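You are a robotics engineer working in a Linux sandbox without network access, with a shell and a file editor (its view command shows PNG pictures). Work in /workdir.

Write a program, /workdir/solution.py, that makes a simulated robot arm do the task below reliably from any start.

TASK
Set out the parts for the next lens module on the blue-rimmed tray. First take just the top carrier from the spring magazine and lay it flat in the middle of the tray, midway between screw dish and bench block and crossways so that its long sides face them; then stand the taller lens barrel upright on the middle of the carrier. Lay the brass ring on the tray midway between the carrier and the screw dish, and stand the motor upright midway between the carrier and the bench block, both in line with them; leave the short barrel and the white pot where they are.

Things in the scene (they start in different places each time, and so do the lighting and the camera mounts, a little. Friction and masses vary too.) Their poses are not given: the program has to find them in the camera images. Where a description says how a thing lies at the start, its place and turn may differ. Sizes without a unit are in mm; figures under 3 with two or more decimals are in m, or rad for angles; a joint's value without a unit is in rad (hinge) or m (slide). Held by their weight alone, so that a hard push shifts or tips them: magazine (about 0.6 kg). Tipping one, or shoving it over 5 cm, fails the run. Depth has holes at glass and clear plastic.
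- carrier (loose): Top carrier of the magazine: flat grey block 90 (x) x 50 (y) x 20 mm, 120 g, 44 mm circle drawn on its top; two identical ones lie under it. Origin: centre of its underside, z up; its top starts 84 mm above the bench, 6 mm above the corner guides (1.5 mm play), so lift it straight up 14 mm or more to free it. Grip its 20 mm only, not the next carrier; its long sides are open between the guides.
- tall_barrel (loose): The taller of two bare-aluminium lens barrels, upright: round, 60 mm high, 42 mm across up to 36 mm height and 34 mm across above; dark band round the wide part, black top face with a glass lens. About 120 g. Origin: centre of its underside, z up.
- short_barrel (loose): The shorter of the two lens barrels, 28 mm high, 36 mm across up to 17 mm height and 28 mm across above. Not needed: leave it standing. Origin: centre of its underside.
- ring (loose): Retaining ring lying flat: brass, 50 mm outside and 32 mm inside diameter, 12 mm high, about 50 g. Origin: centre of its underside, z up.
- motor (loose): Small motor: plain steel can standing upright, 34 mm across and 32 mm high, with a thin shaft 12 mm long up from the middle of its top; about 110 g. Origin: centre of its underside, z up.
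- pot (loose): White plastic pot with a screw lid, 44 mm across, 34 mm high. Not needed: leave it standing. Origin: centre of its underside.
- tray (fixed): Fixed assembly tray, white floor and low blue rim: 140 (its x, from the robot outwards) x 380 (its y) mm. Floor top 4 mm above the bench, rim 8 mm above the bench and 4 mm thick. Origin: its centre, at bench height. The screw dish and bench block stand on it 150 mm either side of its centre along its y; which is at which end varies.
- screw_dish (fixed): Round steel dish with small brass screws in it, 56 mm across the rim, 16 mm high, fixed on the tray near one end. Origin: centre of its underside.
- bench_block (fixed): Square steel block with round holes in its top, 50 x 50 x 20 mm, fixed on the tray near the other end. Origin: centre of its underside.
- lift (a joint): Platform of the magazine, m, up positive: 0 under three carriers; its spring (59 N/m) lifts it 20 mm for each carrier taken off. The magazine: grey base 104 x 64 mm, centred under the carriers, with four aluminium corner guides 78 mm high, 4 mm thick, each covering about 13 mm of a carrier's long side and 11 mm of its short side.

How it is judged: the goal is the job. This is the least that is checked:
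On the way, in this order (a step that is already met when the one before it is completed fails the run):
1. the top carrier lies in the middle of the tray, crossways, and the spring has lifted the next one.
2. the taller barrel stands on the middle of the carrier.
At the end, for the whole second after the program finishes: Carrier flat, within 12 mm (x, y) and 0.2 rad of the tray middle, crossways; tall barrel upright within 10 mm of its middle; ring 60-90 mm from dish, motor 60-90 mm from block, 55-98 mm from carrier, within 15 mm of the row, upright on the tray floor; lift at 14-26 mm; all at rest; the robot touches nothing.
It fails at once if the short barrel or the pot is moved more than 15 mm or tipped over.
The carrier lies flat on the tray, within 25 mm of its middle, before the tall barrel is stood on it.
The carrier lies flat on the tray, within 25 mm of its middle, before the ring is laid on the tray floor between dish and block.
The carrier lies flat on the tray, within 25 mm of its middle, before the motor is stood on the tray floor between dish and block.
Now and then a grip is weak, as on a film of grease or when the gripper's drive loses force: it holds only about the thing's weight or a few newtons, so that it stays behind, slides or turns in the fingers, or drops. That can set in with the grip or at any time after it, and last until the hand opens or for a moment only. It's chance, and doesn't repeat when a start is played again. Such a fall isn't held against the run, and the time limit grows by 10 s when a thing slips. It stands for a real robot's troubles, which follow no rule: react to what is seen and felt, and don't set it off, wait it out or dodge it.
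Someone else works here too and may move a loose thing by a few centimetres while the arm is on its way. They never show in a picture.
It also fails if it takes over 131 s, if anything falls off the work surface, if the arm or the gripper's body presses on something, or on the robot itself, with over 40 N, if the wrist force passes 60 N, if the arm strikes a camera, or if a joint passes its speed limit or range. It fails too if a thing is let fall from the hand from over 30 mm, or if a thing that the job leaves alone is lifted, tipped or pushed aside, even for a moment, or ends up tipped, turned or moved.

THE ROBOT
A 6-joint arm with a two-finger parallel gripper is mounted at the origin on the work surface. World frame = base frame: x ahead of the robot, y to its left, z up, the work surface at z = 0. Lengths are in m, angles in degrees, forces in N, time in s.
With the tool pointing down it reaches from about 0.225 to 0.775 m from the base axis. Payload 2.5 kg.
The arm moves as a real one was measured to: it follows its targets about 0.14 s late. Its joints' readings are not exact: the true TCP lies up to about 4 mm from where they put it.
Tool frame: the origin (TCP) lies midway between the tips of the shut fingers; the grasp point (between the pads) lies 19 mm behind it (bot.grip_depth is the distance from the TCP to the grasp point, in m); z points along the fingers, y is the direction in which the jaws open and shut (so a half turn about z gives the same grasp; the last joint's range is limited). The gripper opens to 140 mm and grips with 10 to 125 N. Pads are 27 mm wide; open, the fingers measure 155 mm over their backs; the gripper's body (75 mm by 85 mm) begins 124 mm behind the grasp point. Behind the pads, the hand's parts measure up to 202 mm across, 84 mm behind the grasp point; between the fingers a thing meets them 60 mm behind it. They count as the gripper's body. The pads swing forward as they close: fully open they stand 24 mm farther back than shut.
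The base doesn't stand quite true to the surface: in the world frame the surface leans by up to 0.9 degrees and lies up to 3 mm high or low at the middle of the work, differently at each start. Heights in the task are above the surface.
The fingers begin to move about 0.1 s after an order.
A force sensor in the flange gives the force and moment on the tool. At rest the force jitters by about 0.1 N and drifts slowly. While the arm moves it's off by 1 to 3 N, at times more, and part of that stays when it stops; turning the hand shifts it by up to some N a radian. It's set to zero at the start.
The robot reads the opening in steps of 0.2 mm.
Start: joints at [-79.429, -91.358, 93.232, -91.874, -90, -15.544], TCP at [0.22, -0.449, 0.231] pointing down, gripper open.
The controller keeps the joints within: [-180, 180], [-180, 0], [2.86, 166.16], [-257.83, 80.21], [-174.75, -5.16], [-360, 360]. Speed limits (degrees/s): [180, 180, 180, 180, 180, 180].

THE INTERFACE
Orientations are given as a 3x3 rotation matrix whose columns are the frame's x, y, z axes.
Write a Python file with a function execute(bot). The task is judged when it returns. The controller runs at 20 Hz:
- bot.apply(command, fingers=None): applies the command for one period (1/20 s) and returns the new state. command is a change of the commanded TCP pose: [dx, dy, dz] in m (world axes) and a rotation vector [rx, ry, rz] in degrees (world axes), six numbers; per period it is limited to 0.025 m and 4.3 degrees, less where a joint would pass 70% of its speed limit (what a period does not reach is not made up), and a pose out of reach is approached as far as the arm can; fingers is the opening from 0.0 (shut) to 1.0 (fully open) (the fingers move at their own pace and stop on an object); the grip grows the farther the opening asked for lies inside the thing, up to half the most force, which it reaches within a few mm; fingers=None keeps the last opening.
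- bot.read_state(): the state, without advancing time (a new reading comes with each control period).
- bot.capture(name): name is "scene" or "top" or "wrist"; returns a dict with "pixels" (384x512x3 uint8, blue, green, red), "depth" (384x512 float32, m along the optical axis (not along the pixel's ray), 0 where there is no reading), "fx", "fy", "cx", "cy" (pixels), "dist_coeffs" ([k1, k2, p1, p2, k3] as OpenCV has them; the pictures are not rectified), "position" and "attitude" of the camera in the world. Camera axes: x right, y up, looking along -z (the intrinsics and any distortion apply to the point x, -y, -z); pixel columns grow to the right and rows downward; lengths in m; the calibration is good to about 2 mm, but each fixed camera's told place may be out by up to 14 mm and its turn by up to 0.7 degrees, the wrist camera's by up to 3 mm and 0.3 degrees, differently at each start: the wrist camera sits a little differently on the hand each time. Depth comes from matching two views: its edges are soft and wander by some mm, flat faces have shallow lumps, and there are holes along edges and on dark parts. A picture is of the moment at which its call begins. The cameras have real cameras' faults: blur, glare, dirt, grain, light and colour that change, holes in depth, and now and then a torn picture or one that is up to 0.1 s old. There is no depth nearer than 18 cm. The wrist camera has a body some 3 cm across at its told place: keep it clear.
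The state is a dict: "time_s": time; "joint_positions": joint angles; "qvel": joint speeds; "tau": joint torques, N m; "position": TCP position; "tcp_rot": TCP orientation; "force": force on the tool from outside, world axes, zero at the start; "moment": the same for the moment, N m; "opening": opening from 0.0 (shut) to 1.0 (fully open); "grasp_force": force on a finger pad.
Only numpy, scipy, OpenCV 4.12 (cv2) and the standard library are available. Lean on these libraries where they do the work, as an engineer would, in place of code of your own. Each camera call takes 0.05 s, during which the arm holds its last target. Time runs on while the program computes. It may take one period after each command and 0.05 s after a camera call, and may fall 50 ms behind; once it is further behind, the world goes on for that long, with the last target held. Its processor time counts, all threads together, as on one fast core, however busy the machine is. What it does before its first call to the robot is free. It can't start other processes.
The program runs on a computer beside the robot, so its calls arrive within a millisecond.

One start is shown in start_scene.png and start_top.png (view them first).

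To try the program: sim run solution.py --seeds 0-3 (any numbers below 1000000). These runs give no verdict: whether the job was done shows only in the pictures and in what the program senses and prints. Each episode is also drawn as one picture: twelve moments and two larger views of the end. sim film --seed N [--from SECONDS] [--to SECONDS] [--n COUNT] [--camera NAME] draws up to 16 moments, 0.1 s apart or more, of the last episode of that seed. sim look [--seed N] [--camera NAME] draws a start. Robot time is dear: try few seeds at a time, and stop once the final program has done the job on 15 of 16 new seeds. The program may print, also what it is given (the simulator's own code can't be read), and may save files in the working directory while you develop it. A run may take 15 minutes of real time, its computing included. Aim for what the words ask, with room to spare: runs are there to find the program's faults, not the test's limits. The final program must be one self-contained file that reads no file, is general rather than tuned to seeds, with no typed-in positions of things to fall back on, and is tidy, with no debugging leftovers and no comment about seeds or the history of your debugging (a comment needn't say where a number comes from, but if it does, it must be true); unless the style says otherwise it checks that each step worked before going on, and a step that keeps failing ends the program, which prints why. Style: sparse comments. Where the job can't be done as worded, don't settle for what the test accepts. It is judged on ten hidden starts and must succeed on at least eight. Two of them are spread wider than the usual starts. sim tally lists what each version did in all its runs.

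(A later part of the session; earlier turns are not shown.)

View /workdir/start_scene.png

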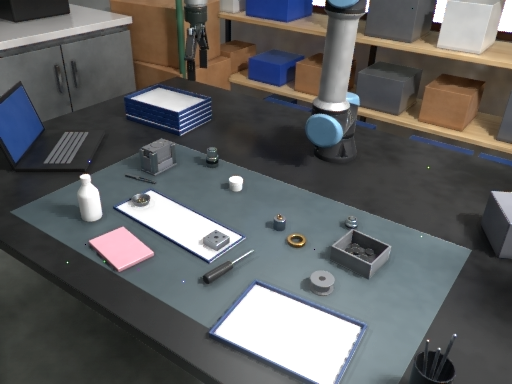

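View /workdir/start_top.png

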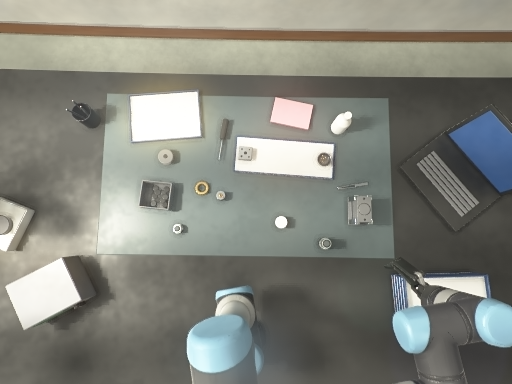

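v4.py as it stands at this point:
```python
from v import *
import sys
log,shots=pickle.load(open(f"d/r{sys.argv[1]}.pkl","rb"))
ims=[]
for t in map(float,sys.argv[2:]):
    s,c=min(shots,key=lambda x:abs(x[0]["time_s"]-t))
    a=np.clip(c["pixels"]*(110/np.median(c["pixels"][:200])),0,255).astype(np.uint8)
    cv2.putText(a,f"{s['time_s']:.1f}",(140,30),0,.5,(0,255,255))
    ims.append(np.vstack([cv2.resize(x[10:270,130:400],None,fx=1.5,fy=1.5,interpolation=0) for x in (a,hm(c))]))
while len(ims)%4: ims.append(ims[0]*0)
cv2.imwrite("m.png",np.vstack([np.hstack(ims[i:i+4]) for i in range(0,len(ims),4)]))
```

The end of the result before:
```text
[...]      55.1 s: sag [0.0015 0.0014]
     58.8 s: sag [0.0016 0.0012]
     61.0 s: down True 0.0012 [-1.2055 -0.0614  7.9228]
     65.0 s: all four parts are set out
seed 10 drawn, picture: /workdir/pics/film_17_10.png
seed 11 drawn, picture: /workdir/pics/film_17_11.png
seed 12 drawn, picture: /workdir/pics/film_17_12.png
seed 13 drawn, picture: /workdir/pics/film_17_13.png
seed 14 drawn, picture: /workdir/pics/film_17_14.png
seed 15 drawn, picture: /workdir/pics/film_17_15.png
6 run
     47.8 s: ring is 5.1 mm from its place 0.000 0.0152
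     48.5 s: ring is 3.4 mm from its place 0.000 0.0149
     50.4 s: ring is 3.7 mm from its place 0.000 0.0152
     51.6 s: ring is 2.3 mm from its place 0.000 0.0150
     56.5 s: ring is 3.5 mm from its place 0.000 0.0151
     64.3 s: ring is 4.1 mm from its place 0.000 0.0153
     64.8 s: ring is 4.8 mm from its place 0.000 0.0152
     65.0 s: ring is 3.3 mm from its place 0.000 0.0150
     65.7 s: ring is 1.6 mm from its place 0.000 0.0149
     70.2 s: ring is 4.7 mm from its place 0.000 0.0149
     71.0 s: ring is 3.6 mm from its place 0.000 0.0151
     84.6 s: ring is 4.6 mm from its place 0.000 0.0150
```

```bash
cd /workdir; cat > lg.py <<'E'
import pickle,numpy as np,sys
np.set_printoptions(precision=4,suppress=True,linewidth=200)
log,shots=pickle.load(open(f"/workdir/d/r{sys.argv[1]}.pkl","rb"))
a,b=map(float,sys.argv[2:4]);k=int(sys.argv[4]) if len(sys.argv)>4 else 1
for c,f,s in log[::k]:
    t=s["time_s"]
    if a<t<b: print(f"{t:.2f}",round(f*140,1),round(s["opening"]*140,1),round(s["grasp_force"],1),s["position"].round(4),s["force"].round(1))
E
python3 lg.py 3634 50.4 53.6 2; echo; python3 lg.py 3394 14.6 18 2; echo; python3 lg.py 3634 27.2 28.8 2; grep -E "seed|from its" o.txt | awk '/seed/||/motor/||/carrier/' | cut -c1-80 | awk '/seed/||/motor/'; python3 v4.py 3394 14.6 17.9 21.2 65.9
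```

View /workdir/pics/film_17_13.png

```text
50.43 36.0 44.5 61.8 [0.4309 0.065  0.0277] [ 4.3 -1.5 -0.4]
50.53 36.0 44.5 61.8 [0.4308 0.0651 0.0292] [ 4.4 -1.7 -1. ]
50.63 36.0 44.5 61.8 [0.4307 0.0651 0.0295] [ 4.4 -1.3 -1.3]
50.78 36.0 44.5 61.8 [0.4308 0.0651 0.0296] [ 4.3 -1.6 -1.1]
50.88 36.0 44.5 61.8 [0.4323 0.0655 0.0295] [ 4.  -1.4 -1.5]
50.98 36.0 44.5 61.9 [0.4366 0.0664 0.0296] [ 3.1 -1.  -0.8]
51.08 36.0 47.7 16.2 [0.4441 0.068  0.0297] [ 3.2 -1.6 -1.1]
51.18 36.0 47.9 13.6 [0.4497 0.0691 0.0298] [ 5.7 -1.4 -0.8]
51.28 36.0 47.9 13.5 [0.4458 0.0684 0.0295] [ 4.1 -1.3 -1. ]
51.38 36.0 47.9 13.5 [0.4445 0.0681 0.0296] [ 4.6 -1.  -0.6]
51.53 36.0 47.9 13.5 [0.4441 0.0681 0.0296] [ 4.4 -1.  -0.8]
51.63 36.0 47.9 13.5 [0.4441 0.068  0.0296] [ 4.1 -0.5 -0.8]
51.73 36.0 47.9 13.5 [0.4441 0.068  0.0293] [ 4.7 -0.6 -0.6]
51.83 36.0 47.9 13.5 [0.4441 0.068  0.0277] [ 4.7 -1.4 -0.6]
51.93 36.0 47.9 13.5 [0.4441 0.068  0.0255] [ 4.4 -1.9 -0. ]
52.03 36.0 47.9 13.5 [0.4441 0.068  0.0231] [ 4.4 -1.8 -0.1]
52.13 36.0 47.9 13.5 [0.4441 0.068  0.0207] [ 4.4 -1.1 -0.2]
52.23 36.0 47.9 13.5 [0.4441 0.068  0.0183] [ 3.8 -1.3 -0. ]
52.33 36.0 47.9 13.5 [0.4441 0.0681 0.016 ] [ 4.6 -1.3 -0.5]
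52.43 36.0 47.9 13.5 [0.444  0.0681 0.0141] [ 4.4 -1.5 -0.1]
52.53 36.0 47.9 13.5 [0.4441 0.068  0.0129] [ 4.6 -1.5 -0.4]
52.63 36.0 47.9 13.5 [0.4441 0.0681 0.0118] [ 5.1 -2.2  0. ]
52.73 36.0 47.9 13.5 [0.4441 0.0681 0.0108] [ 4.5 -1.4 -0.4]
52.83 36.0 47.9 13.5 [0.4441 0.068  0.0098] [ 4.4 -1.2 -0.3]
52.93 36.0 47.9 13.5 [0.4441 0.0681 0.0088] [ 4.2 -1.2 -0.5]
53.03 36.0 47.9 13.5 [0.4441 0.068  0.0078] [ 4.1 -1.3  0. ]
53.13 36.0 47.9 13.5 [0.4442 0.068  0.0069] [ 3.5 -1.1  2. ]
53.23 36.0 47.9 13.5 [0.4442 0.068  0.0059] [ 3.7 -1.6  1.7]
53.33 36.0 47.9 13.5 [0.4442 0.068  0.0049] [ 3.8 -1.1  1.7]
53.43 70.0 47.9 13.4 [0.4442 0.068  0.0044] [ 4.2 -1.2  0. ]
53.53 70.0 58.0 0.0 [0.4441 0.068  0.0047] [ 4.5 -1.3  0.8]

14.65 36.0 46.9 62.0 [ 0.5052 -0.3816  0.1109] [ 0.6  0.1 -1.9]
14.75 36.0 46.9 62.0 [ 0.5052 -0.3813  0.1109] [ 0.5 -0.3 -2. ]
14.85 36.0 46.9 62.0 [ 0.5055 -0.3798  0.1109] [ 0.8 -0.3 -1.7]
14.95 36.0 46.9 62.0 [ 0.5062 -0.3767  0.1109] [-0.2 -0.2 -0.7]
15.05 36.0 47.7 48.5 [ 0.5073 -0.3717  0.1109] [-0.1 -1.3 -0.9]
15.15 36.0 49.4 10.4 [ 0.5088 -0.3651  0.1109] [ 1.2 -0.6 -0.9]
15.25 36.0 46.0 69.0 [ 0.5107 -0.3568  0.1108] [ 0.4 -0.5 -1.1]
15.35 36.0 46.0 69.0 [ 0.5129 -0.3469  0.1108] [ 0.  -0.6 -1.7]
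15.45 36.0 46.0 69.0 [ 0.5154 -0.3355  0.1107] [ 0.2 -0.4 -1.2]
15.55 36.0 46.0 69.0 [ 0.5183 -0.3227  0.1106] [ 0.5 -1.3 -0.8]
15.65 36.0 46.0 69.0 [ 0.5214 -0.3087  0.1098] [ 0.6  0.3 -1.4]
15.75 36.0 46.0 69.0 [ 0.5249 -0.2936  0.1066] [-0.6  0.3 -0.9]
15.85 36.0 46.0 69.0 [ 0.5286 -0.2775  0.098 ] [ 0.5  0.1 -0.8]
15.95 36.0 46.0 69.0 [ 0.5323 -0.2606  0.0835] [-0.1  0.2 -1.3]
16.05 36.0 46.0 69.0 [ 0.536  -0.2429  0.068 ] [-0.6 -0.7 -1.2]
16.15 36.0 46.0 69.0 [ 0.5398 -0.2247  0.057 ] [-0.  -0.2 -2.1]
16.25 36.0 46.0 69.0 [ 0.5438 -0.2064  0.0517] [-0.4 -0.3 -1.3]
16.35 36.0 46.0 69.0 [ 0.548  -0.188   0.0499] [ 1.1 -0.1 -1.8]
16.45 36.0 46.0 69.0 [ 0.5521 -0.1698  0.0495] [ 0.9 -0.8 -1.2]
16.55 36.0 46.0 69.0 [ 0.5561 -0.1517  0.0493] [ 1.   1.1 -1.4]
16.65 36.0 46.0 69.0 [ 0.56   -0.1341  0.0492] [ 1.2  0.8 -1.7]
16.75 36.0 46.0 69.0 [ 0.5637 -0.1171  0.0491] [ 0.2  0.  -0.6]
16.85 36.0 46.0 69.0 [ 0.5673 -0.1009  0.0488] [ 0.1 -0.4 -0.5]
16.95 36.0 46.0 69.0 [ 0.5707 -0.0856  0.0481] [ 0.4 -0.1 -0.4]
17.05 36.0 46.0 69.0 [ 0.5738 -0.0714  0.0462] [-0.1 -0.  -1.2]
17.15 36.0 46.0 69.0 [ 0.5766 -0.0585  0.0431] [ 0.8  0.1 -0.5]
17.25 36.0 46.0 69.0 [ 0.5791 -0.0469  0.0394] [-0.1  0.6 -1.4]
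17.35 36.0 46.0 69.0 [ 0.5813 -0.0369  0.0361] [ 0.4  0.2 -1.1]
17.45 36.0 46.0 69.0 [ 0.5831 -0.0284  0.0338] [ 0.6 -0.  -1. ]
17.55 36.0 46.0 69.0 [ 0.5846 -0.0216  0.0325] [ 0.4  0.1 -1.7]
17.65 36.0 46.0 69.0 [ 0.5857 -0.0165  0.0317] [ 0.6  0.1 -1.9]
17.75 36.0 46.0 69.0 [ 0.5864 -0.0132  0.0313] [-0.2  0.7 -1.5]
17.85 36.0 46.0 69.0 [ 0.5868 -0.0117  0.0312] [-0.1  0.1 -1.3]
17.95 36.0 46.0 69.0 [ 0.5869 -0.0113  0.0311] [-0.3 -0.3 -1.5]

27.28 40.1 44.1 0.0 [0.3709 0.1986 0.0178] [ 1.4 -1.8  0.6]
27.38 36.1 40.6 10.6 [0.371  0.1986 0.0179] [ 0.9 -1.9  2.7]
27.48 20.0 38.1 54.5 [0.3713 0.1987 0.0182] [ 0.1 -1.9  8. ]
27.58 20.0 37.8 61.3 [0.3712 0.1987 0.0183] [ 2.1 -1.5  2.5]
27.68 20.0 40.4 13.5 [0.3708 0.1986 0.0183] [ 1.2 -1.7 -0.4]
27.78 20.0 40.8 5.4 [0.3708 0.1986 0.0187] [ 1.2 -1.8 -0.1]
27.88 20.0 40.8 5.2 [0.3708 0.1986 0.0193] [ 1.2 -1.7  0.1]
28.03 20.0 40.8 5.2 [0.3708 0.1986 0.0195] [ 1.5 -2.1 -0.1]
28.13 20.0 40.8 5.2 [0.3708 0.1986 0.0195] [ 1.2 -1.6 -0.2]
28.23 20.0 40.8 5.3 [0.3709 0.1986 0.0194] [ 1.1 -2.4  0.8]
28.33 20.0 40.8 5.3 [0.3709 0.1986 0.0187] [ 1.5 -2.5  0.7]
28.43 20.0 40.8 5.2 [0.3709 0.1986 0.0178] [ 0.6 -2.5  0.7]
28.53 20.0 40.8 5.2 [0.3709 0.1986 0.0168] [ 0.7 -1.9  1.1]
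28.63 20.0 40.8 5.2 [0.3709 0.1986 0.0158] [ 1.2 -2.1  1.3]
28.73 20.0 40.8 5.2 [0.3709 0.1986 0.0149] [ 1.3 -2.8  0.6]
seed 10: ran (66.77 s, 0.52 s of it while the program computed)
     65.3 s: motor is 3.4 mm from its place 0.000 0.0369
seed 11: ran (72.79 s, 0.79 s of it while the program computed)
     71.3 s: motor is 2.7 mm from its place 0.000 0.0368
seed 12: ran (66.03 s, 0.68 s of it while the program computed)
     64.5 s: motor is 1.6 mm from its place 0.000 0.0368
seed 13: ran (86.33 s, 0.48 s of it while the program computed)
     84.9 s: motor is 3.6 mm from its place 0.000 0.0365
seed 14: ran (67.31 s, 0.56 s of it while the program computed)
     65.9 s: motor is 1.0 mm from its place 0.000 0.0370
seed 15: ran (66.46 s, 0.51 s of it while the program computed)
     65.0 s: motor is 1.6 mm from its place 0.000 0.0370
seed 10 drawn, picture: /workdir/pics/film_17_10.png
seed 11 drawn, picture: /workdir/pics/film_17_11.png
seed 12 drawn, picture: /workdir/pics/film_17_12.png
seed 13 drawn, picture: /workdir/pics/film_17_13.png
seed 14 drawn, picture: /workdir/pics/film_17_14.png
seed 15 drawn, picture: /workdir/pics/film_17_15.png
```

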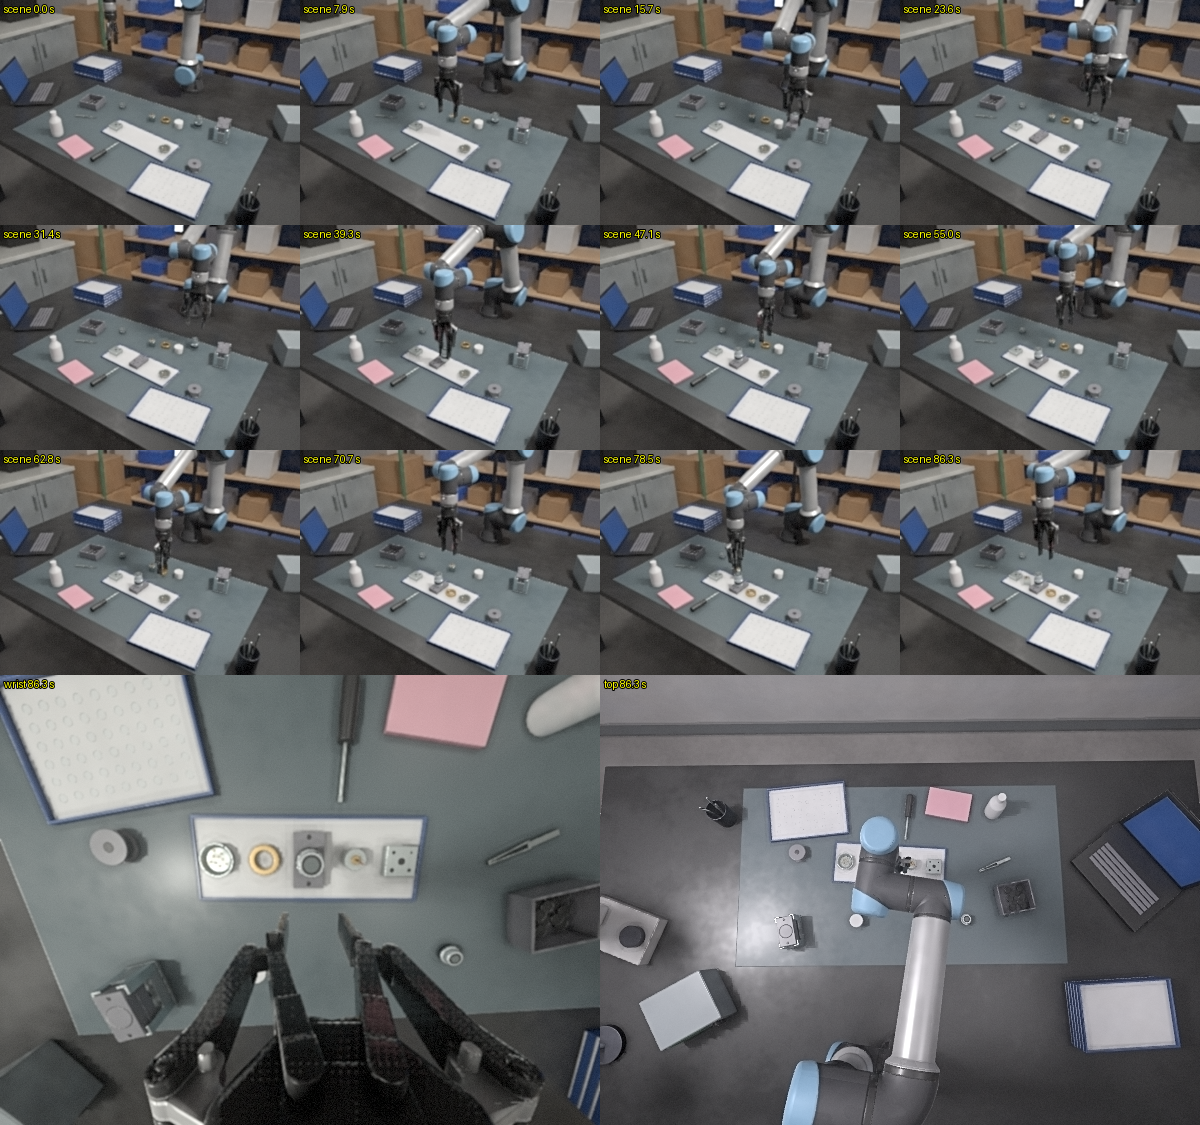

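```bash
cd /workdir; cat > solution.py <<'E'
"""Set out carrier, tall barrel, ring and motor on the assembly tray.

Things are recognised by the height and outline of their top faces in the wrist
camera's depth. Lengths are in m, angles in rad; a "level" is a height above the bench.
"""
from dataclasses import dataclass

import cv2
import numpy as np
from scipy.ndimage import gaussian_filter1d, maximum_filter1d
from scipy.spatial.transform import Rotation

PERIOD = 0.05
MAX_OPENING = 0.140
MIN_REACH, MAX_REACH = 0.24, 0.76
TRAY_FLOOR = 0.004
STACK_BASE = 0.064        # underside of the magazine's top carrier
LOOK_HEIGHT = 0.14
CARRY_CLEARANCE = 0.018
ATTEMPTS = 5
UP = np.array([0.0, 0.0, 1.0])


class Failure(Exception):
    """A step can't be completed."""


class Retry(Exception):
    """An attempt went wrong; look again and repeat it."""


@dataclass(frozen=True)
class Part:
    name: str
    height: float
    width: float      # between the jaws
    length: float     # across the jaws
    top: float        # width of the top face
    tip: float        # fingertips above the underside when gripped
    bore: float = 0.0

    @property
    def hang(self):
        """TCP above the underside when gripped: the open pads stand back on their links."""
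        return self.tip - 0.1 * (1 - np.sqrt(1 - (self.width / 0.2 - 0.05) ** 2))

    @property
    def radius(self):
        return self.width / 2 if self.width == self.length else np.hypot(self.width, self.length) / 2


CARRIER = Part("carrier", 0.020, 0.050, 0.090, 0.050, 0.006)
BARREL = Part("tall barrel", 0.060, 0.042, 0.042, 0.034, 0.012)
RING = Part("ring", 0.012, 0.050, 0.050, 0.050, 0.0045, bore=0.032)
MOTOR = Part("motor", 0.032, 0.034, 0.034, 0.034, 0.008)
PARTS = (CARRIER, BARREL, RING, MOTOR)


def norm(v):
    return float(np.linalg.norm(v))


def unit(angle):
    return np.array([np.cos(angle), np.sin(angle)])


def bearing(v):
    return float(np.arctan2(v[1], v[0]))


def nearest(angle, reference, period=np.pi):
    return reference + (angle - reference + period / 2) % period - period / 2


# ---------------------------------------------------------------- perception

@dataclass
class Face:
    xy: np.ndarray
    level: float
    z: float
    long: float
    short: float
    diameter: float
    angle: float
    fill: float       # share of the outline that lies at this level
    middle: float     # level at the centre

    @property
    def loaded(self):
        return abs(self.middle - self.level) > 0.02

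    def is_top_of(self, part):
        if part is CARRIER:
            return (0.080 < self.long < 0.100 and 0.043 < self.short < 0.059
                    and self.fill > (0.3 if self.loaded else 0.7))
        if not (-0.0075 < self.diameter - part.top < 0.003 and self.long - self.short < 0.010):
            return False
        if part is RING:
            return 0.3 < self.fill < 0.75 and self.middle < self.level - 0.0085
        if part is MOTOR:
            return self.fill > 0.6 and 0.0012 < self.middle - self.level < 0.014
        return self.fill > 0.4


@dataclass
class Tray:
    xy: np.ndarray
    row: np.ndarray   # unit vector from the bench block to the screw dish

    @property
    def dish(self):
        return self.xy + 0.15 * self.row

    @property
    def yaw(self):
        return nearest(bearing(self.row) + np.pi / 2, bearing(self.xy))

    def covers(self, xy, margin):
        offset = xy - self.xy
        return (np.abs(offset @ self.row) < 0.19 + margin) & (np.abs(offset @ unit(self.yaw)) < 0.07 + margin)


class View:
    """One wrist picture as world points and their levels."""

    def __init__(self, shot, state, tray):
        self.tray = tray
        self.depth = cv2.medianBlur(shot["depth"], 3)
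        self.valid = self.depth > 0
        self.camera = np.array(shot["position"])
        intrinsics = np.array([[shot["fx"], 0, shot["cx"]], [0, shot["fy"], shot["cy"]], [0, 0, 1]])
        self.projection = intrinsics @ np.diag([1, -1, -1]) @ np.array(shot["attitude"]).T
        rows, cols = np.indices(self.depth.shape)
        rays = np.dstack([cols, rows, np.ones_like(rows)]) @ np.linalg.inv(self.projection).T
        self.points = self.camera + rays * self.depth[..., None]
        self.in_tool = (self.points - state["position"]) @ state["tcp_rot"]
        self.plane = self._fit_bench()
        levels = self.points @ np.r_[-self.plane[:2], 1] - self.plane[2]
        self.levels = np.where(self.valid, levels, -1).astype(np.float32)

    def _fit_bench(self):
        pts = self.points[::3, ::3][self.valid[::3, ::3]]
        pts = pts[(np.abs(pts[:, 2]) < 0.025) & (np.hypot(*(pts[:, :2] - self.camera[:2]).T) < 0.45)]
        if self.tray:
            pts = pts[~self.tray.covers(pts[:, :2], 0.015)]
        if len(pts) < 300:
            raise Retry("too little of the bench is in the picture")
        design = np.c_[pts[:, :2], np.ones(len(pts))]
        plane = np.array([0, 0, np.median(pts[:, 2])])
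        for band in (0.008, 0.004, 0.0025, 0.0015, 0.0012, 0.0012):
            near = np.abs(design @ plane - pts[:, 2]) < band
            plane = np.linalg.lstsq(design[near], pts[near, 2], rcond=None)[0]
        return plane

    def bench_z(self, xy):
        return float(self.plane @ [*xy, 1])

    def section(self, level, corner, size):
        """The levels seen through a 1 mm grid laid out at the given level."""
        grid = np.c_[np.r_[1, 0, self.plane[0]] * 0.001, np.r_[0, 1, self.plane[1]] * 0.001,
                     np.r_[corner, self.bench_z(corner) + level] - self.camera]
        return cv2.warpPerspective(self.levels, self.projection @ grid, (size, size), borderValue=-1,
                                   flags=cv2.INTER_LINEAR | cv2.WARP_INVERSE_MAP)

    def faces(self, level, centre, reach, band=0.0035, loaded=False):
        """Patches within band of level and reach of centre; loaded joins those a taller thing splits."""
        corner = np.asarray(centre) - reach - 0.05
        seen = self.section(level, corner, int(2000 * (reach + 0.05)))
        mask = cv2.morphologyEx(np.uint8(np.abs(seen - level) < band), cv2.MORPH_OPEN, np.ones((3, 3)))
        patches = np.uint8(seen > level - band) if loaded else mask
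        found = []
        for contour in cv2.findContours(patches, cv2.RETR_EXTERNAL, cv2.CHAIN_APPROX_SIMPLE)[0]:
            if loaded:
                contour = cv2.findNonZero(mask & cv2.fillPoly(np.zeros_like(mask), [contour], 1))
                if contour is None:
                    continue
            hull = cv2.convexHull(contour)
            m = cv2.moments(hull)
            if not 300 < m["m00"] < 7000:
                continue
            col, row = m["m10"] / m["m00"], m["m01"] / m["m00"]
            xy = corner + np.array([col, row]) * 0.001
            if norm(xy - centre) > reach:
                continue
            inside = seen[cv2.fillConvexPoly(np.zeros_like(mask), hull, 1) > 0]
            flat = inside[np.abs(inside - level) < band]
            sides = np.array(cv2.minAreaRect(hull)[1]) * 0.001
            top = float(np.median(flat))
            middle = float(np.median(seen[int(row) - 2:int(row) + 4, int(col) - 2:int(col) + 4]))
            found.append(Face(xy, top, self.bench_z(xy) + top, sides.max(), sides.min(),
                              0.002 * np.sqrt(m["m00"] / np.pi),
                              0.5 * np.arctan2(2 * m["mu11"], m["mu20"] - m["mu02"]),
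                              flat.size / inside.size, middle))
        return found

    def find(self, part, bases, centre, reach):
        """The part standing on one of the levels in bases, nearest to centre."""
        for loaded in (False, True) if part is CARRIER else (False,):
            found = []
            for level in np.add(bases, part.height):
                for face in self.faces(level, centre, reach, loaded=loaded):
                    error = abs(face.level - level)
                    is_dish = self.tray and norm(face.xy - self.tray.dish) < 0.02
                    if error < 0.0025 and face.is_top_of(part) and not is_dish:
                        found.append((norm(face.xy - centre) + 3 * error, face))
            if found:
                return min(found, key=lambda entry: entry[0])[1]
        return None

    def find_tray(self):
        """The tray is a square block and a dish, 0.3 m apart with the tray floor between them."""
        here = self.camera[:2]
        blocks = [f for f in self.faces(TRAY_FLOOR + 0.020, here, 0.42)
                  if 0.043 < f.short <= f.long < 0.058 and f.fill > 0.7]
        dishes = [f for f in self.faces(0.015, here, 0.42, band=0.0055)
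                  if 0.044 < f.short <= f.long < 0.062 and 0.004 < f.middle < 0.014]
        for block in blocks:
            for dish in dishes:
                span = dish.xy - block.xy
                middle = block.xy + span / 2
                if abs(norm(span) - 0.3) < 0.015:
                    floor = np.median(self.section(TRAY_FLOOR, middle - 0.04, 80))
                    if abs(floor - TRAY_FLOOR) < 0.0025:
                        return Tray(middle, span / norm(span))
        return None

    def sag(self, part):
        """How far the lower end of the held part's top face has sunk in the fingers."""
        x, y, z = self.in_tool[self.valid].T
        sunk = z - (part.hang - part.height)
        on_top = (np.abs(y) < 0.3 * part.top) & (z < 0.012) & (sunk > -0.015)
        half = part.length / 2 if part is CARRIER else part.top / 2
        inner = max(part.bore / 2 + 0.002, 0.4 * half)
        ends = [sunk[on_top & (side * x > inner) & (side * x < half - 0.003)] for side in (1, -1)]
        return max([float(np.median(end)) for end in ends if len(end) > 5] + [0.0])

    def surroundings(self):
        """Pixels that show the scene rather than the fingers or blurred edges."""
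        x, y, z = np.moveaxis(self.in_tool, -1, 0)
        hand = self.valid & (np.abs(x) < 0.04) & (np.abs(y) < 0.11) & (z < 0.003)
        hand |= cv2.morphologyEx(np.uint8(~self.valid), cv2.MORPH_OPEN, np.ones((9, 9))) > 0
        behind_edge = self.depth - cv2.erode(np.where(self.valid, self.depth, 9), np.ones((3, 3))) > 0.006
        return self.valid & ~behind_edge & (cv2.dilate(np.uint8(hand), np.ones((9, 9))) == 0)


class Relief:
    """Levels of everything on the bench, as last seen."""
    CELL = 0.005
    CORNER = np.array([0.0, -0.8])
    SHAPE = (200, 320)

    def __init__(self):
        self.levels = np.zeros(self.SHAPE, np.float32)
        self.xy = self.CORNER + (np.moveaxis(np.indices(self.SHAPE), 0, -1) + 0.5) * self.CELL

    def _cells(self, xy):
        index = np.floor((xy - self.CORNER) / self.CELL).astype(int)
        return tuple(np.clip(index, 0, np.array(self.SHAPE) - 1).T)

    def update(self, view):
        keep = view.surroundings()
        xy, levels = view.points[keep][:, :2], view.levels[keep]
        near = (np.hypot(*(xy - view.camera[:2]).T) < 0.9 * view.camera[2]) & (np.hypot(*xy.T) > 0.2)
        fresh = np.full(self.SHAPE, -1, np.float32)
        np.maximum.at(fresh, self._cells(xy[near]), levels[near])
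        self.levels = np.where(fresh > -1, np.maximum(fresh, 0), self.levels)

    def clear(self, xy, radius):
        self.levels[np.linalg.norm(self.xy - xy, axis=-1) < radius] = 0

    def highest(self, start, end, radius):
        """The highest level within radius of the line from start to end."""
        strip = np.zeros(self.SHAPE, np.uint8)
        ends = [(int(col), int(row)) for row, col in zip(*self._cells(np.array([start, end])))]
        cv2.line(strip, *ends, 1, 2 * int(np.ceil(radius / self.CELL)))
        return float(self.levels[strip > 0].max(initial=0))

    def safe_levels(self, part, path, yaws):
        """How high the held part's underside must be for it, knuckles and palm to clear the path."""
        raised = self.levels > 0.006
        offset, levels = self.xy[raised] - path[:, None], self.levels[raised]
        dx = np.abs(np.einsum("pcx,xp->pc", offset, unit(yaws))) - 0.012
        dy = np.abs(np.einsum("pcx,xp->pc", offset, unit(yaws + np.pi / 2))) - 0.012
        rise = np.select([(dx < part.length / 2) & (dy < part.width / 2 + 0.01),
                          (dx < 0.02) & (dy < part.width / 2 + 0.036),
                          (dx < 0.04) & (dy < 0.09)], [0.0, 0.04, 0.09], np.inf)
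        return (levels - rise).max(axis=1, initial=TRAY_FLOOR) + CARRY_CLEARANCE

    def hand_room(self, part, face, yaws, gap):
        """For each yaw, the sideways room around the open hand lowered over the part."""
        tip_level = face.level - part.height + part.tip
        offset = self.xy - face.xy
        distance = np.linalg.norm(offset, axis=-1)
        near = (distance < 0.15) & (distance > part.radius + 0.008) & (self.levels > max(tip_level - 0.002, 0.006))
        offset, rise = offset[near], self.levels[near] - tip_level
        dx = np.abs(unit(yaws).T @ offset.T) - np.interp(rise, [0.04, 0.05, 0.12, 0.13], [0.014, 0.02, 0.02, 0.04])
        dy = np.abs(unit(yaws + np.pi / 2).T @ offset.T) - gap / 2 - np.interp(rise, [0.03, 0.06], [0.01, 0.036])
        room = np.hypot(np.maximum(dx, 0), np.maximum(dy, 0)) + np.minimum(np.maximum(dx, dy), 0)
        return room.min(axis=1, initial=1.0)


# -------------------------------------------------------------------- motion

class Arm:
    """Keeps the tool pointing down; yaw is unwrapped, so turns pass with the camera outwards."""

    def __init__(self, bot):
        self.bot = bot
        self.state = bot.read_state()
        self.fingers = 1.0
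        self.yaw = 0.0
        self.periods_held = 0
        self.take_up_pose()

    def take_up_pose(self):
        self.target = np.array(self.state["position"])
        self.attitude = np.array(self.state["tcp_rot"])
        self.yaw = nearest(bearing(self.attitude[:, 0]), self.yaw, 2 * np.pi)

    @property
    def gap(self):
        return self.state["opening"] * MAX_OPENING

    def set_gap(self, gap):
        self.fingers = float(np.clip(gap / MAX_OPENING, 0, 1))

    def step(self, position=None, yaw=None):
        self.periods_held = self.periods_held + 1 if position is None else 0
        position = self.target if position is None else position
        self.yaw = self.yaw if yaw is None else yaw
        attitude = Rotation.from_euler("xz", [np.pi, self.yaw]).as_matrix()
        turn = Rotation.from_matrix(attitude @ self.attitude.T).as_rotvec(degrees=True)
        self.state = self.bot.apply(np.r_[position - self.target, turn], self.fingers)
        self.target, self.attitude = np.array(position), attitude

    def wait(self, periods):
        for _ in range(periods):
            self.step()

    def settle(self):
        """Come to rest, making up once for anything the controller's limits cut off."""
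        for make_up in (True, False):
            while self.periods_held < 5 or self.periods_held < 25 and np.abs(self.state["qvel"]).max() > 0.5:
                self.step()
            if norm(self.state["position"] - self.target) < 0.0015 and norm(self.state["tcp_rot"] - self.attitude) < 0.02:
                return
            wanted = self.target, self.yaw
            self.take_up_pose()
            if make_up:
                self.move(*wanted, speed=0.1)

    def rest_force(self):
        readings = []
        for _ in range(3):
            self.step()
            readings.append(self.state["force"])
        return np.mean(readings, axis=0)

    def follow(self, path, yaw=None, speed=0.4, stop=None):
        """Run along evenly spaced points while turning; True if stop() ended it early."""
        first = self.yaw
        turn = 0.0 if yaw is None else yaw - first
        length = np.linalg.norm(np.diff(path, axis=0), axis=1).sum()
        duration = max(np.pi / 2 * max(length / speed, abs(turn) / 1.35), 2.0 * np.sqrt(length), PERIOD)
        marks = np.linspace(0, 1, len(path))
        for phase in np.linspace(0, np.pi, int(np.ceil(duration / PERIOD)) + 1)[1:]:
            s = (1 - np.cos(phase)) / 2
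            self.step(np.array([np.interp(s, marks, axis) for axis in path.T]), first + s * turn)
            if stop and stop():
                return True
        return False

    def move(self, position, yaw=None, **options):
        return self.follow(np.array([self.target, position]), yaw, **options)

    def move_z(self, z, **options):
        return self.move(np.r_[self.target[:2], z], **options)

    def back_off(self, rise=0.0):
        """Cancel what the arm still lags behind its target."""
        goal = self.state["position"] + rise * UP
        while (distance := norm(goal - self.target)) > 1e-6:
            self.step(self.target + (goal - self.target) * min(1, 0.02 / distance))


# ----------------------------------------------------------------------- job

class Job:
    def __init__(self, bot):
        self.bot = bot
        self.arm = Arm(bot)
        self.relief = Relief()
        self.view = None
        self.tray = None
        self.tray_z = None
        self.magazine = None
        self.last_seen = {}

    def say(self, text):
        print(f"{self.arm.state['time_s']:5.1f} s: {text}")

    def look(self):
        self.arm.settle()
        for _ in range(4):
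            try:
                self.view = View(self.bot.capture("wrist"), self.arm.state, self.tray)
                return self.view
            except Retry as reason:
                self.say(reason)
        raise Failure("the wrist camera gives no usable depth")

    def spot(self, finder):
        """What finder makes of fresh pictures, once two of them agree."""
        found = []
        for count in range(5):
            thing = finder(self.look())
            if thing and any(norm(thing.xy - other.xy) < 0.003 for other in found):
                break
            found += [thing] if thing else []
            thing = None
            if count >= 2 and not found:
                break
        self.relief.update(self.view)
        return thing

    def travel(self, xy, yaw, z=LOOK_HEIGHT):
        """Take the empty hand over everything on the way to xy."""
        arm = self.arm
        here, xy = arm.target[:2], np.multiply(xy, np.clip(norm(xy), MIN_REACH, MAX_REACH) / norm(xy))
        safe = max(self.relief.highest(here, xy, 0.08) + 0.03, self.relief.highest(here, xy, 0.12) - 0.015)
        if arm.target[2] < safe - 0.002:
            arm.move_z(safe)
        arm.move(np.r_[xy, max(safe, z)], yaw)

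    def survey(self):
        stations = [(0.42, -0.3), (0.42, 0.0), (0.42, 0.3), (0.58, 0.3), (0.58, 0.0), (0.58, -0.3),
                    (0.28, -0.35), (0.28, 0.0), (0.28, 0.35)]
        seen_from = dict.fromkeys(PARTS, np.inf)
        for count, station in enumerate(stations, 1):
            self.travel(station, 0.0, 0.22)
            for _ in range(2):
                view = self.look()
                here = view.camera[:2]
                self.relief.update(view)
                self.tray = self.tray or view.find_tray()
                for part in PARTS:
                    face = view.find(part, [STACK_BASE if part is CARRIER else 0.0], here, 0.36)
                    if face and norm(face.xy - here) < seen_from[part]:
                        seen_from[part] = norm(face.xy - here)
                        self.last_seen[part] = face.xy
            missing = [p.name for p in PARTS if p not in self.last_seen] + ([] if self.tray else ["tray"])
            if count >= 3 and not missing:
                self.magazine = self.last_seen[CARRIER]
                return
        raise Failure("could not find: " + ", ".join(missing))

    def measure_tray(self):
        for back, z in ((0.02, 0.12), (0.06, 0.12), (0.06, 0.2)):
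            self.travel(self.tray.xy - back * unit(self.tray.yaw), self.tray.yaw, z)
            tray = self.spot(View.find_tray)
            if tray:
                self.tray, self.tray_z = tray, self.view.bench_z(tray.xy)
                return
        raise Failure("the tray was not found again from above")

    def goal(self, part):
        """Where the part belongs: its place and the level it stands on."""
        if part is BARREL:
            return self.last_seen[CARRIER], TRAY_FLOOR + CARRIER.height
        along = {CARRIER: 0.0, RING: 0.075, MOTOR: -0.075}[part]
        return self.tray.xy + along * self.tray.row, TRAY_FLOOR

    def place_yaw(self, part):
        """Jaws along the row for carrier and barrel; across it for the parts beside them."""
        if part in (CARRIER, BARREL):
            return self.tray.yaw
        aside = (self.goal(part)[0] - self.tray.xy) @ unit(self.tray.yaw + np.pi / 2)
        return self.tray.yaw + np.pi / 2 * np.sign(aside)

    def at_magazine(self, xy):
        return norm(xy - self.magazine) < 0.05

    def find_part(self, view, part, centre, reach):
        """A carrier lying loose comes before the magazine's, which counts only while none has left it."""
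        bases = [0.0, TRAY_FLOOR] + {CARRIER: [0.008], BARREL: [TRAY_FLOOR + CARRIER.height]}.get(part, [])
        face = view.find(part, bases, centre, reach)
        if part is CARRIER and not face and self.at_magazine(self.last_seen[part]):
            face = view.find(part, STACK_BASE + np.arange(-0.004, 0.022, 0.004), self.magazine, 0.08)
        return face

    def locate(self, part):
        """Look down on where the part was last seen, then around there."""
        xy = self.last_seen[part]
        outward = bearing(xy)
        for ahead, aside in ((-0.06, 0.0), (-0.2, 0.0), (-0.06, 0.15), (0.1, 0.0), (-0.06, -0.15)):
            self.travel(xy + ahead * unit(outward) + aside * unit(outward + np.pi / 2), outward)
            face = self.spot(lambda view: self.find_part(view, part, view.camera[:2], 0.25))
            if face:
                return face
        raise Failure(f"the {part.name} is nowhere to be seen the right way up")

    def choose_grip(self, part, face):
        """The yaw and finger gap that keep the hand clear of the part's neighbours."""
        outward = bearing(face.xy)
        if part is CARRIER:
            return nearest(face.angle, outward), part.width + 0.026
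        yaws = outward + np.radians(np.arange(-90, 91, 7.5))
        for spare, least_room in ((0.022, 0.005), (0.012, -0.002)):
            room = self.relief.hand_room(part, face, yaws, part.width + spare)
            best = np.argmax(np.minimum(room, 0.025) - 0.002 * np.abs(yaws - self.place_yaw(part)))
            if room[best] > least_room:
                return yaws[best], part.width + spare
        raise Retry("there is no room for the fingers")

    def hover_over(self, part):
        """Bring the open fingers just above the part, following it if it is moved meanwhile."""
        arm = self.arm
        arm.set_gap(part.width + 0.026)
        face = self.locate(part)
        for _ in range(4):
            xy = self.last_seen[part] = face.xy
            yaw, gap = self.choose_grip(part, face)
            arm.set_gap(gap)
            self.travel(xy, yaw, face.z + 0.025)
            if part is CARRIER and face.loaded:
                return face
            arm.move_z(face.z + 0.025, speed=0.25)
            face = self.spot(lambda view: self.find_part(view, part, xy, 0.08))
            if not face:
                raise Retry("it is not where it was just seen")
            if norm(face.xy - xy) < 0.008:
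                return face
        raise Retry("it keeps moving")

    def pick(self, part):
        arm = self.arm
        face = self.hover_over(part)
        arm.move(np.r_[face.xy, arm.target[2]], nearest(face.angle, arm.yaw) if part is CARRIER else None)
        calm = arm.rest_force()
        if arm.move_z(face.z - part.height + part.hang, speed=0.06,
                      stop=lambda: norm(arm.state["force"] - calm) > 7):
            arm.back_off(0.005)
            arm.move_z(face.z + 0.03)
            raise Retry("the fingers met something on the way down")
        now = self.look().find(part, [face.level - part.height], face.xy, 0.06)
        if now and norm(now.xy - face.xy) > 0.006:
            arm.move_z(face.z + 0.03)
            raise Retry("it was moved")
        self.close_on(part)
        if self.is_slipping(part) or arm.gap > part.width + 0.003:
            reason = f"poor grip, {arm.gap * 1000:.0f} mm at {arm.state['grasp_force']:.0f} N"
            self.let_go(part)
            raise Retry(reason)

    def close_on(self, part):
        """Close the fingers, giving way sideways and upwards so that nothing is shoved."""
        arm = self.arm
        calm, jaw = arm.rest_force(), arm.attitude[:, 1]
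        for gap in np.r_[np.arange(arm.gap, part.width - 0.008, -0.002), [part.top - 0.016] * 5]:
            arm.set_gap(gap)
            push = arm.state["force"] - calm
            sideways = push @ jaw - np.clip(push @ jaw, -0.7, 0.7)
            give = 0.00006 * (sideways * jaw + max(push[2] - 2, 0) * UP)
            arm.step(arm.target + np.clip(give, -0.0004, 0.0004))

    def is_empty(self, part):
        return self.arm.gap < part.top - 0.012

    def is_slipping(self, part):
        return self.arm.state["grasp_force"] < 30 or self.arm.gap < part.width - 0.010

    def let_go(self, part):
        arm = self.arm
        arm.set_gap(part.width + 0.016)
        arm.wait(8)
        arm.move_z(max(arm.target[2] + 0.03, LOOK_HEIGHT), speed=0.25)

    def route(self, part, sag):
        """A low path for the TCP to above the part's goal, bent round tall things if that pays."""
        start, (end, base) = self.arm.target[:2], self.goal(part)
        side = unit(bearing(end - start) + np.pi / 2)
        s = np.linspace(0, 1, int(norm(end - start) / 0.008) + 12)
        yaws = self.arm.yaw + s * (self.place_yaw(part) - self.arm.yaw)
        options = []
        for bend in (0.0, 0.04, -0.04, 0.08, -0.08, 0.12, -0.12):
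            path = start + np.outer(s, end - start) + np.outer(4 * s * (1 - s), bend * side)
            distance = np.hypot(*path.T)
            if bend and not (MIN_REACH < distance.min() and distance.max() < MAX_REACH):
                continue
            levels = self.relief.safe_levels(part, path, yaws)
            levels[-1] = max(levels[-1], base + CARRY_CLEARANCE)
            levels = gaussian_filter1d(maximum_filter1d(levels, 13, mode="nearest"), 3, mode="nearest")
            options.append((levels.max() + levels.mean() + 0.15 * abs(bend), np.c_[path, levels]))
        path = min(options, key=lambda option: option[0])[1]
        path[:, 2] += np.linspace(self.view.bench_z(start), self.tray_z, len(s)) + part.hang + sag
        return path

    def free_ground(self, part, xy):
        """The level on which the part could be set down at xy, or None."""
        radius = part.radius + 0.02
        on_tray = self.tray.covers(xy, -part.radius - 0.008)
        if not on_tray and self.tray.covers(xy, part.radius + 0.005):
            return None
        level = TRAY_FLOOR if on_tray else 0.0
        return level if self.relief.highest(xy, xy, radius) < level + 0.0045 else None

    def lift(self, part):
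        """Raise the gripped part straight up and check that it came along; returns its path."""
        arm = self.arm
        origin = arm.target
        if not (part is CARRIER and self.at_magazine(origin[:2])):
            self.relief.clear(origin[:2], part.radius + 0.01)
        path = self.route(part, 0.0)
        path[:, 2] += max(origin[2] + 0.02 - path[0, 2], 0) * np.linspace(1, 0, len(path))
        weakened = arm.move(path[0], speed=0.1, stop=lambda: self.is_slipping(part))
        sag = self.look().sag(part)
        if weakened or self.is_slipping(part) or sag > 0.006:
            self.set_down(part, origin[2], sag)
            raise Retry("it slipped as it was lifted")
        return path

    def carry(self, part, path):
        """Carry the part to its goal; if the grip weakens, set it down on the first free ground."""
        arm = self.arm
        slipped = bumped = False

        def in_trouble():
            nonlocal slipped, bumped
            slipping = self.is_slipping(part)
            slipped |= slipping
            bumped = norm(arm.state["force"] - calm) > 15
            return bumped or slipped and (self.is_empty(part) or not slipping
                                          or self.free_ground(part, arm.target[:2]) is not None)

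        calm = arm.state["force"]
        while arm.follow(path, self.place_yaw(part), 0.2, in_trouble):
            self.last_seen[part] = np.array(arm.state["position"][:2])
            if bumped:
                arm.back_off(0.002)
            here = arm.target[:2]
            sag = self.look().sag(part)
            ground = self.free_ground(part, here)
            if bumped or self.is_empty(part) or ground is not None:
                self.set_down(part, self.view.bench_z(here) + (ground or 0.0) + part.hang, sag)
                raise Retry("it caught on something" if bumped else "it slipped on the way")
            self.say(f"{part.name}: the grip gave for a moment")
            path, slipped = self.route(part, sag), False
            path[:, 2] += max(arm.target[2] - path[0, 2], 0) * np.linspace(1, 0, len(path))
            arm.move(path[0], speed=0.1)
        xy, base = self.goal(part)
        sag = self.look().sag(part)
        self.last_seen[part] = xy
        self.set_down(part, self.view.bench_z(xy) + base + part.hang, sag)

    def set_down(self, part, z, sag):
        """Lower the part until it touches, expected with the TCP at z + sag, and release it."""
        arm = self.arm
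        calm = arm.rest_force()
        while not self.is_empty(part) and arm.state["force"][2] - calm[2] < 3 and arm.target[2] > z - 0.003:
            left = arm.target[2] - z - 1.5 * sag
            stride = 0.0005 if left < 0.005 else 0.0012 if left < part.height + 0.025 else 0.003
            arm.step(arm.target - stride * UP)
        arm.back_off()
        self.let_go(part)

    def first_misplaced(self, parts):
        """Look at the tray; the first of parts that isn't where it belongs."""
        self.travel(self.tray.xy - 0.06 * unit(self.tray.yaw), self.tray.yaw)
        errors = []
        for part in parts:
            xy, base = self.goal(part)
            face = self.spot(lambda view: self.find_part(view, part, xy, 0.1))
            if not face:
                self.say(f"{part.name}: not seen near its place")
                return part
            self.last_seen[part] = face.xy
            error = norm(face.xy - xy)
            turn = abs(nearest(face.angle - self.tray.yaw, 0)) if part is CARRIER else 0
            limit = 0.007 if part in (CARRIER, BARREL) else 0.009
            if error > limit or turn > 0.12 or abs(face.level - part.height - base) > 0.003:
                self.say(f"{part.name}: {error * 1000:.0f} mm from its place, askew or not flat")
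                return part
            errors.append(f"{part.name} ({error * 1000:.0f} mm)")
        self.say("in place: " + ", ".join(errors))
        return None

    def check_magazine(self):
        outward = bearing(self.magazine)
        bases = STACK_BASE + np.array([-0.004, 0.0, 0.004])
        for back in (0.06, 0.02):
            self.travel(self.magazine - back * unit(outward), outward)
            if self.spot(lambda view: view.find(CARRIER, bases, self.magazine, 0.06)):
                return
        raise Failure("the magazine's spring has not lifted the next carrier")

    def run(self):
        self.survey()
        self.measure_tray()
        tries = dict.fromkeys(PARTS, 0)
        part = CARRIER
        while part:
            if tries[part] == ATTEMPTS:
                raise Failure(f"the {part.name} is not in place after {ATTEMPTS} attempts")
            if part is BARREL and not tries[part]:
                self.check_magazine()
            tries[part] += 1
            try:
                self.pick(part)
                self.carry(part, self.lift(part))
            except Retry as reason:
                self.say(f"{part.name}: {reason}")
                continue
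            part = (self.first_misplaced([p for p in PARTS if tries[p]])
                    or next((p for p in PARTS if not tries[p]), None))
        self.say("all four parts are set out")


def execute(bot):
    try:
        Job(bot).run()
    except Failure as reason:
        print(f"Stopped: {reason}")
E
cat > off.py <<'E'
import glob,pickle,numpy as np
from solution import *
import collections
st=collections.defaultdict(list)
for f in sorted(glob.glob("d/r*.pkl")):
    log,shots=pickle.load(open(f,"rb"))
    pos=collections.defaultdict(list);tray=None;nt=0
    for s,c in shots:
        v=View(c,s,tray)
        if s["position"][2]<0.1 or s["grasp_force"]>1: continue
        if s["time_s"]<8.5:
            t=v.find_tray();nt+=bool(t);tray=t or tray
        for p in PARTS:
            for b in {CARRIER:[0,.004,.008,.064],BARREL:[0,.004,.024]}.get(p,[0,.004]):
                for fa in v.faces(b+p.height,v.camera[:2],.36):
                    e=fa.level-b-p.height
                    if abs(e)<.0025 and fa.is_top_of(p):
                        k=[q for q in pos[p.name] if norm(q[0]-fa.xy)<.015]
                        if k:k[0][1]+=1
                        else:pos[p.name].append([fa.xy,1])
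                        st[p.name].append((e,fa.diameter,fa.long-fa.short,fa.fill,fa.middle-fa.level))
                    elif p is MOTOR and abs(e)<.0035 and .024<fa.diameter<.045 and fa.long-fa.short<.012 and fa.fill>.5: st["notmotor"].append((e,fa.diameter,fa.long-fa.short,fa.fill,fa.middle-fa.level,fa.level))
    print(f,nt,{k:[((q[0]*1e3).round().astype(int).tolist(),q[1]) for q in x] for k,x in pos.items()})
np.set_printoptions(precision=4,suppress=True,linewidth=200)
for k,x in st.items(): print(k,len(x));print(np.percentile(x,[0,2,50,98,100],axis=0))
x=np.array(st["notmotor"]);print(x[x[:,1]<.038][:40])
E
python3 off.py
```

```text
d/r3133.pkl 3 {'carrier': [([410, -431], 6), ([603, 4], 3)], 'ring': [([469, 50], 9), ([590, -72], 15)], 'tall barrel': [([481, 277], 7), ([603, 4], 11)], 'motor': [([438, 219], 13), ([608, 80], 4)]}
d/r3202.pkl 5 {'carrier': [([389, -430], 5), ([611, 101], 3)], 'tall barrel': [([477, 9], 8), ([610, 102], 11)], 'ring': [([433, -199], 8), ([464, 320], 1), ([606, 28], 16)], 'motor': [([444, 228], 6), ([616, 174], 4)]}
d/r3260.pkl 3 {'tall barrel': [([398, -116], 6), ([544, -21], 11)], 'motor': [([422, -41], 15), ([548, -95], 4)], 'ring': [([450, 224], 11), ([539, 53], 16)], 'carrier': [([420, 445], 5), ([544, -21], 2)]}
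d/r3263.pkl 5 {'carrier': [([438, -420], 5), ([642, -86], 3)], 'tall barrel': [([516, -1], 8), ([641, -83], 10)], 'ring': [([414, -174], 7), ([634, -160], 14)], 'motor': [([379, 323], 6), ([650, -13], 4)]}
d/r3277.pkl 5 {'tall barrel': [([377, -334], 4), ([578, -108], 11)], 'motor': [([445, -114], 14), ([587, -38], 4)], 'ring': [([447, 97], 8), ([574, -182], 16)], 'carrier': [([450, 421], 5), ([579, -109], 3)]}
d/r3278.pkl 5 {'tall barrel': [([461, -114], 5), ([483, -121], 2), ([663, -123], 15)], 'motor': [([522, -43], 9)], 'carrier': [([582, 288], 6), ([664, -122], 2)], 'ring': [([383, 254], 5)]}
d/r3279.pkl 3 {'carrier': [([515, -483], 4), ([652, -19], 2)], 'tall barrel': [([511, 43], 8), ([650, -17], 15)], 'ring': [([481, -133], 6)], 'motor': [([326, 301], 4)]}
d/r3290.pkl 5 {'tall barrel': [([495, 65], 8), ([626, -40], 10)], 'carrier': [([578, 339], 8), ([627, -39], 3)], 'ring': [([365, 224], 5), ([631, 33], 16)], 'motor': [([491, 177], 14), ([627, -110], 4)]}
d/r3394.pkl 3 {'carrier': [([507, -380], 5), ([588, -11], 1)], 'tall barrel': [([375, -342], 4), ([587, -12], 11)], 'ring': [([395, -194], 7), ([575, 63], 16)], 'motor': [([444, -37], 18), ([598, -85], 4)]}
d/r3634.pkl 3 {'ring': [([424, 55], 13), ([435, 68], 2), ([636, 106], 16)], 'motor': [([458, -6], 18), ([630, -36], 4)], 'carrier': [([402, 352], 11), ([632, 34], 4)], 'tall barrel': [([385, 220], 2), ([373, 201], 5), ([632, 32], 11)]}
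d/r3650.pkl 5 {'motor': [([435, -86], 12), ([625, -168], 4)], 'carrier': [([519, 298], 8), ([624, -95], 1)], 'tall barrel': [([352, 239], 5), ([623, -95], 10)], 'ring': [([416, 341], 6), ([624, -22], 16)]}
d/r3678.pkl 5 {'tall barrel': [([456, 14], 9), ([639, -102], 11)], 'ring': [([459, -121], 10), ([633, -180], 16)], 'motor': [([404, -265], 7), ([366, 265], 1), ([644, -31], 4)], 'carrier': [([463, 243], 8), ([640, -105], 3)]}
carrier 106
[[-0.0005  0.0638  0.0345  0.5266 -0.0003]
 [-0.0005  0.067   0.0358  0.5384 -0.0001]
 [-0.0001  0.0755  0.0394  0.9269  0.0002]
 [ 0.0006  0.0776  0.0427  0.9585  0.0268]
 [ 0.0006  0.0784  0.044   0.9663  0.0352]]
ring 255
[[-0.0019  0.0452  0.      0.4569 -1.0141]
 [-0.0017  0.0456  0.      0.4621 -0.0114]
 [-0.0013  0.0472  0.0013  0.5331 -0.0106]
 [ 0.0021  0.0508  0.0044  0.6291 -0.0097]
 [ 0.0023  0.0522  0.0076  0.6593 -0.0094]]
notmotor 213
[[-0.0032  0.0247  0.      0.5209 -0.0003  0.0288]
 [-0.0025  0.0325  0.      0.7639 -0.0002  0.0334]
 [-0.0018  0.0384  0.0028  0.9687  0.0002  0.0338]
 [ 0.002   0.0433  0.0089  0.9801  0.001   0.0341]
 [ 0.0028  0.0438  0.0118  0.9819  0.0043  0.0348]]
tall barrel 218
[[-0.0006  0.0267  0.      0.9102 -0.0002]
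 [-0.0005  0.0287  0.      0.9467 -0.    ]
 [ 0.0002  0.0302  0.0014  0.9672  0.0003]
 [ 0.0006  0.0325  0.0062  0.9804  0.0009]
 [ 0.0007  0.0333  0.008   0.9815  0.0012]]
motor 177
[[-0.0021  0.027   0.      0.7267  0.0018]
 [-0.0004  0.0283  0.      0.838   0.0019]
 [-0.      0.0303  0.002   0.8889  0.0033]
 [ 0.0004  0.0326  0.0075  0.9243  0.0051]
 [ 0.0006  0.0339  0.0094  0.9412  0.0057]]
[[-0.0021  0.0373  0.0012  0.9667  0.0002  0.0339]
 [-0.002   0.0367  0.005   0.9714  0.0001  0.034 ]
 [-0.0023  0.036   0.001   0.9626 -0.0003  0.0337]
 [-0.0022  0.037   0.0028  0.9603 -0.      0.0338]
 [-0.0023  0.0378  0.0016  0.9602  0.0003  0.0337]
 [-0.0021  0.0374  0.      0.9619  0.0002  0.0339]
 [ 0.0019  0.0375  0.004   0.9767 -0.      0.0339]
 [-0.0019  0.0333  0.003   0.9729 -0.0002  0.0341]
 [-0.0021  0.0336  0.002   0.9712  0.0004  0.0339]
 [-0.0024  0.0368  0.0001  0.9623 -0.0003  0.0336]
 [-0.002   0.0374  0.0001  0.9585  0.0003  0.034 ]
 [-0.0022  0.0371  0.0049  0.9604  0.0001  0.0338]
 [-0.002   0.0375  0.003   0.9612  0.0002  0.034 ]
 [-0.0032  0.0247  0.0079  0.714   0.0001  0.0288]
 [-0.0023  0.0359  0.0055  0.9692  0.0003  0.0337]
 [-0.002   0.0367  0.0051  0.948   0.      0.034 ]
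 [-0.0019  0.0374  0.0048  0.9584 -0.0001  0.0341]
 [-0.0018  0.0375  0.0104  0.9344  0.      0.0342]
 [-0.0021  0.0373  0.0031  0.9634  0.0001  0.0339]
 [-0.0021  0.0371  0.      0.9701  0.      0.0339]
 [-0.0022  0.0373  0.0046  0.967  -0.0002  0.0338]
 [-0.002   0.0371  0.      0.9763 -0.      0.034 ]
 [-0.0022  0.0377  0.0021  0.9668  0.      0.0338]
 [-0.0019  0.0375  0.0029  0.963   0.0001  0.0341]
 [-0.0021  0.0374  0.0042  0.9644 -0.0002  0.0339]
 [-0.0021  0.0371  0.001   0.9728  0.0004  0.0339]
 [-0.0022  0.0368  0.001   0.9659  0.0002  0.0338]
 [-0.002   0.0378  0.0036  0.9612  0.      0.034 ]
 [-0.0021  0.0368  0.002   0.9573  0.0002  0.0339]
 [-0.0021  0.0355  0.005   0.9665  0.0006  0.0339]
 [-0.0022  0.0346  0.      0.9658 -0.0001  0.0338]
 [-0.0022  0.0344  0.002   0.9807  0.0004  0.0338]
 [-0.0022  0.0373  0.0058  0.956   0.0001  0.0338]
 [-0.0022  0.0372  0.004   0.9607  0.0001  0.0338]
 [-0.0022  0.0373  0.0035  0.9575 -0.0002  0.0338]
 [-0.0021  0.0359  0.003   0.9727  0.0002  0.0339]
 [-0.0024  0.035   0.001   0.9607  0.0002  0.0336]
 [-0.0022  0.0358  0.0009  0.9688 -0.0001  0.0338]
 [-0.0021  0.0353  0.0009  0.9633  0.0003  0.0339]
 [-0.0021  0.0377  0.0013  0.9635 -0.      0.0339]]
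```

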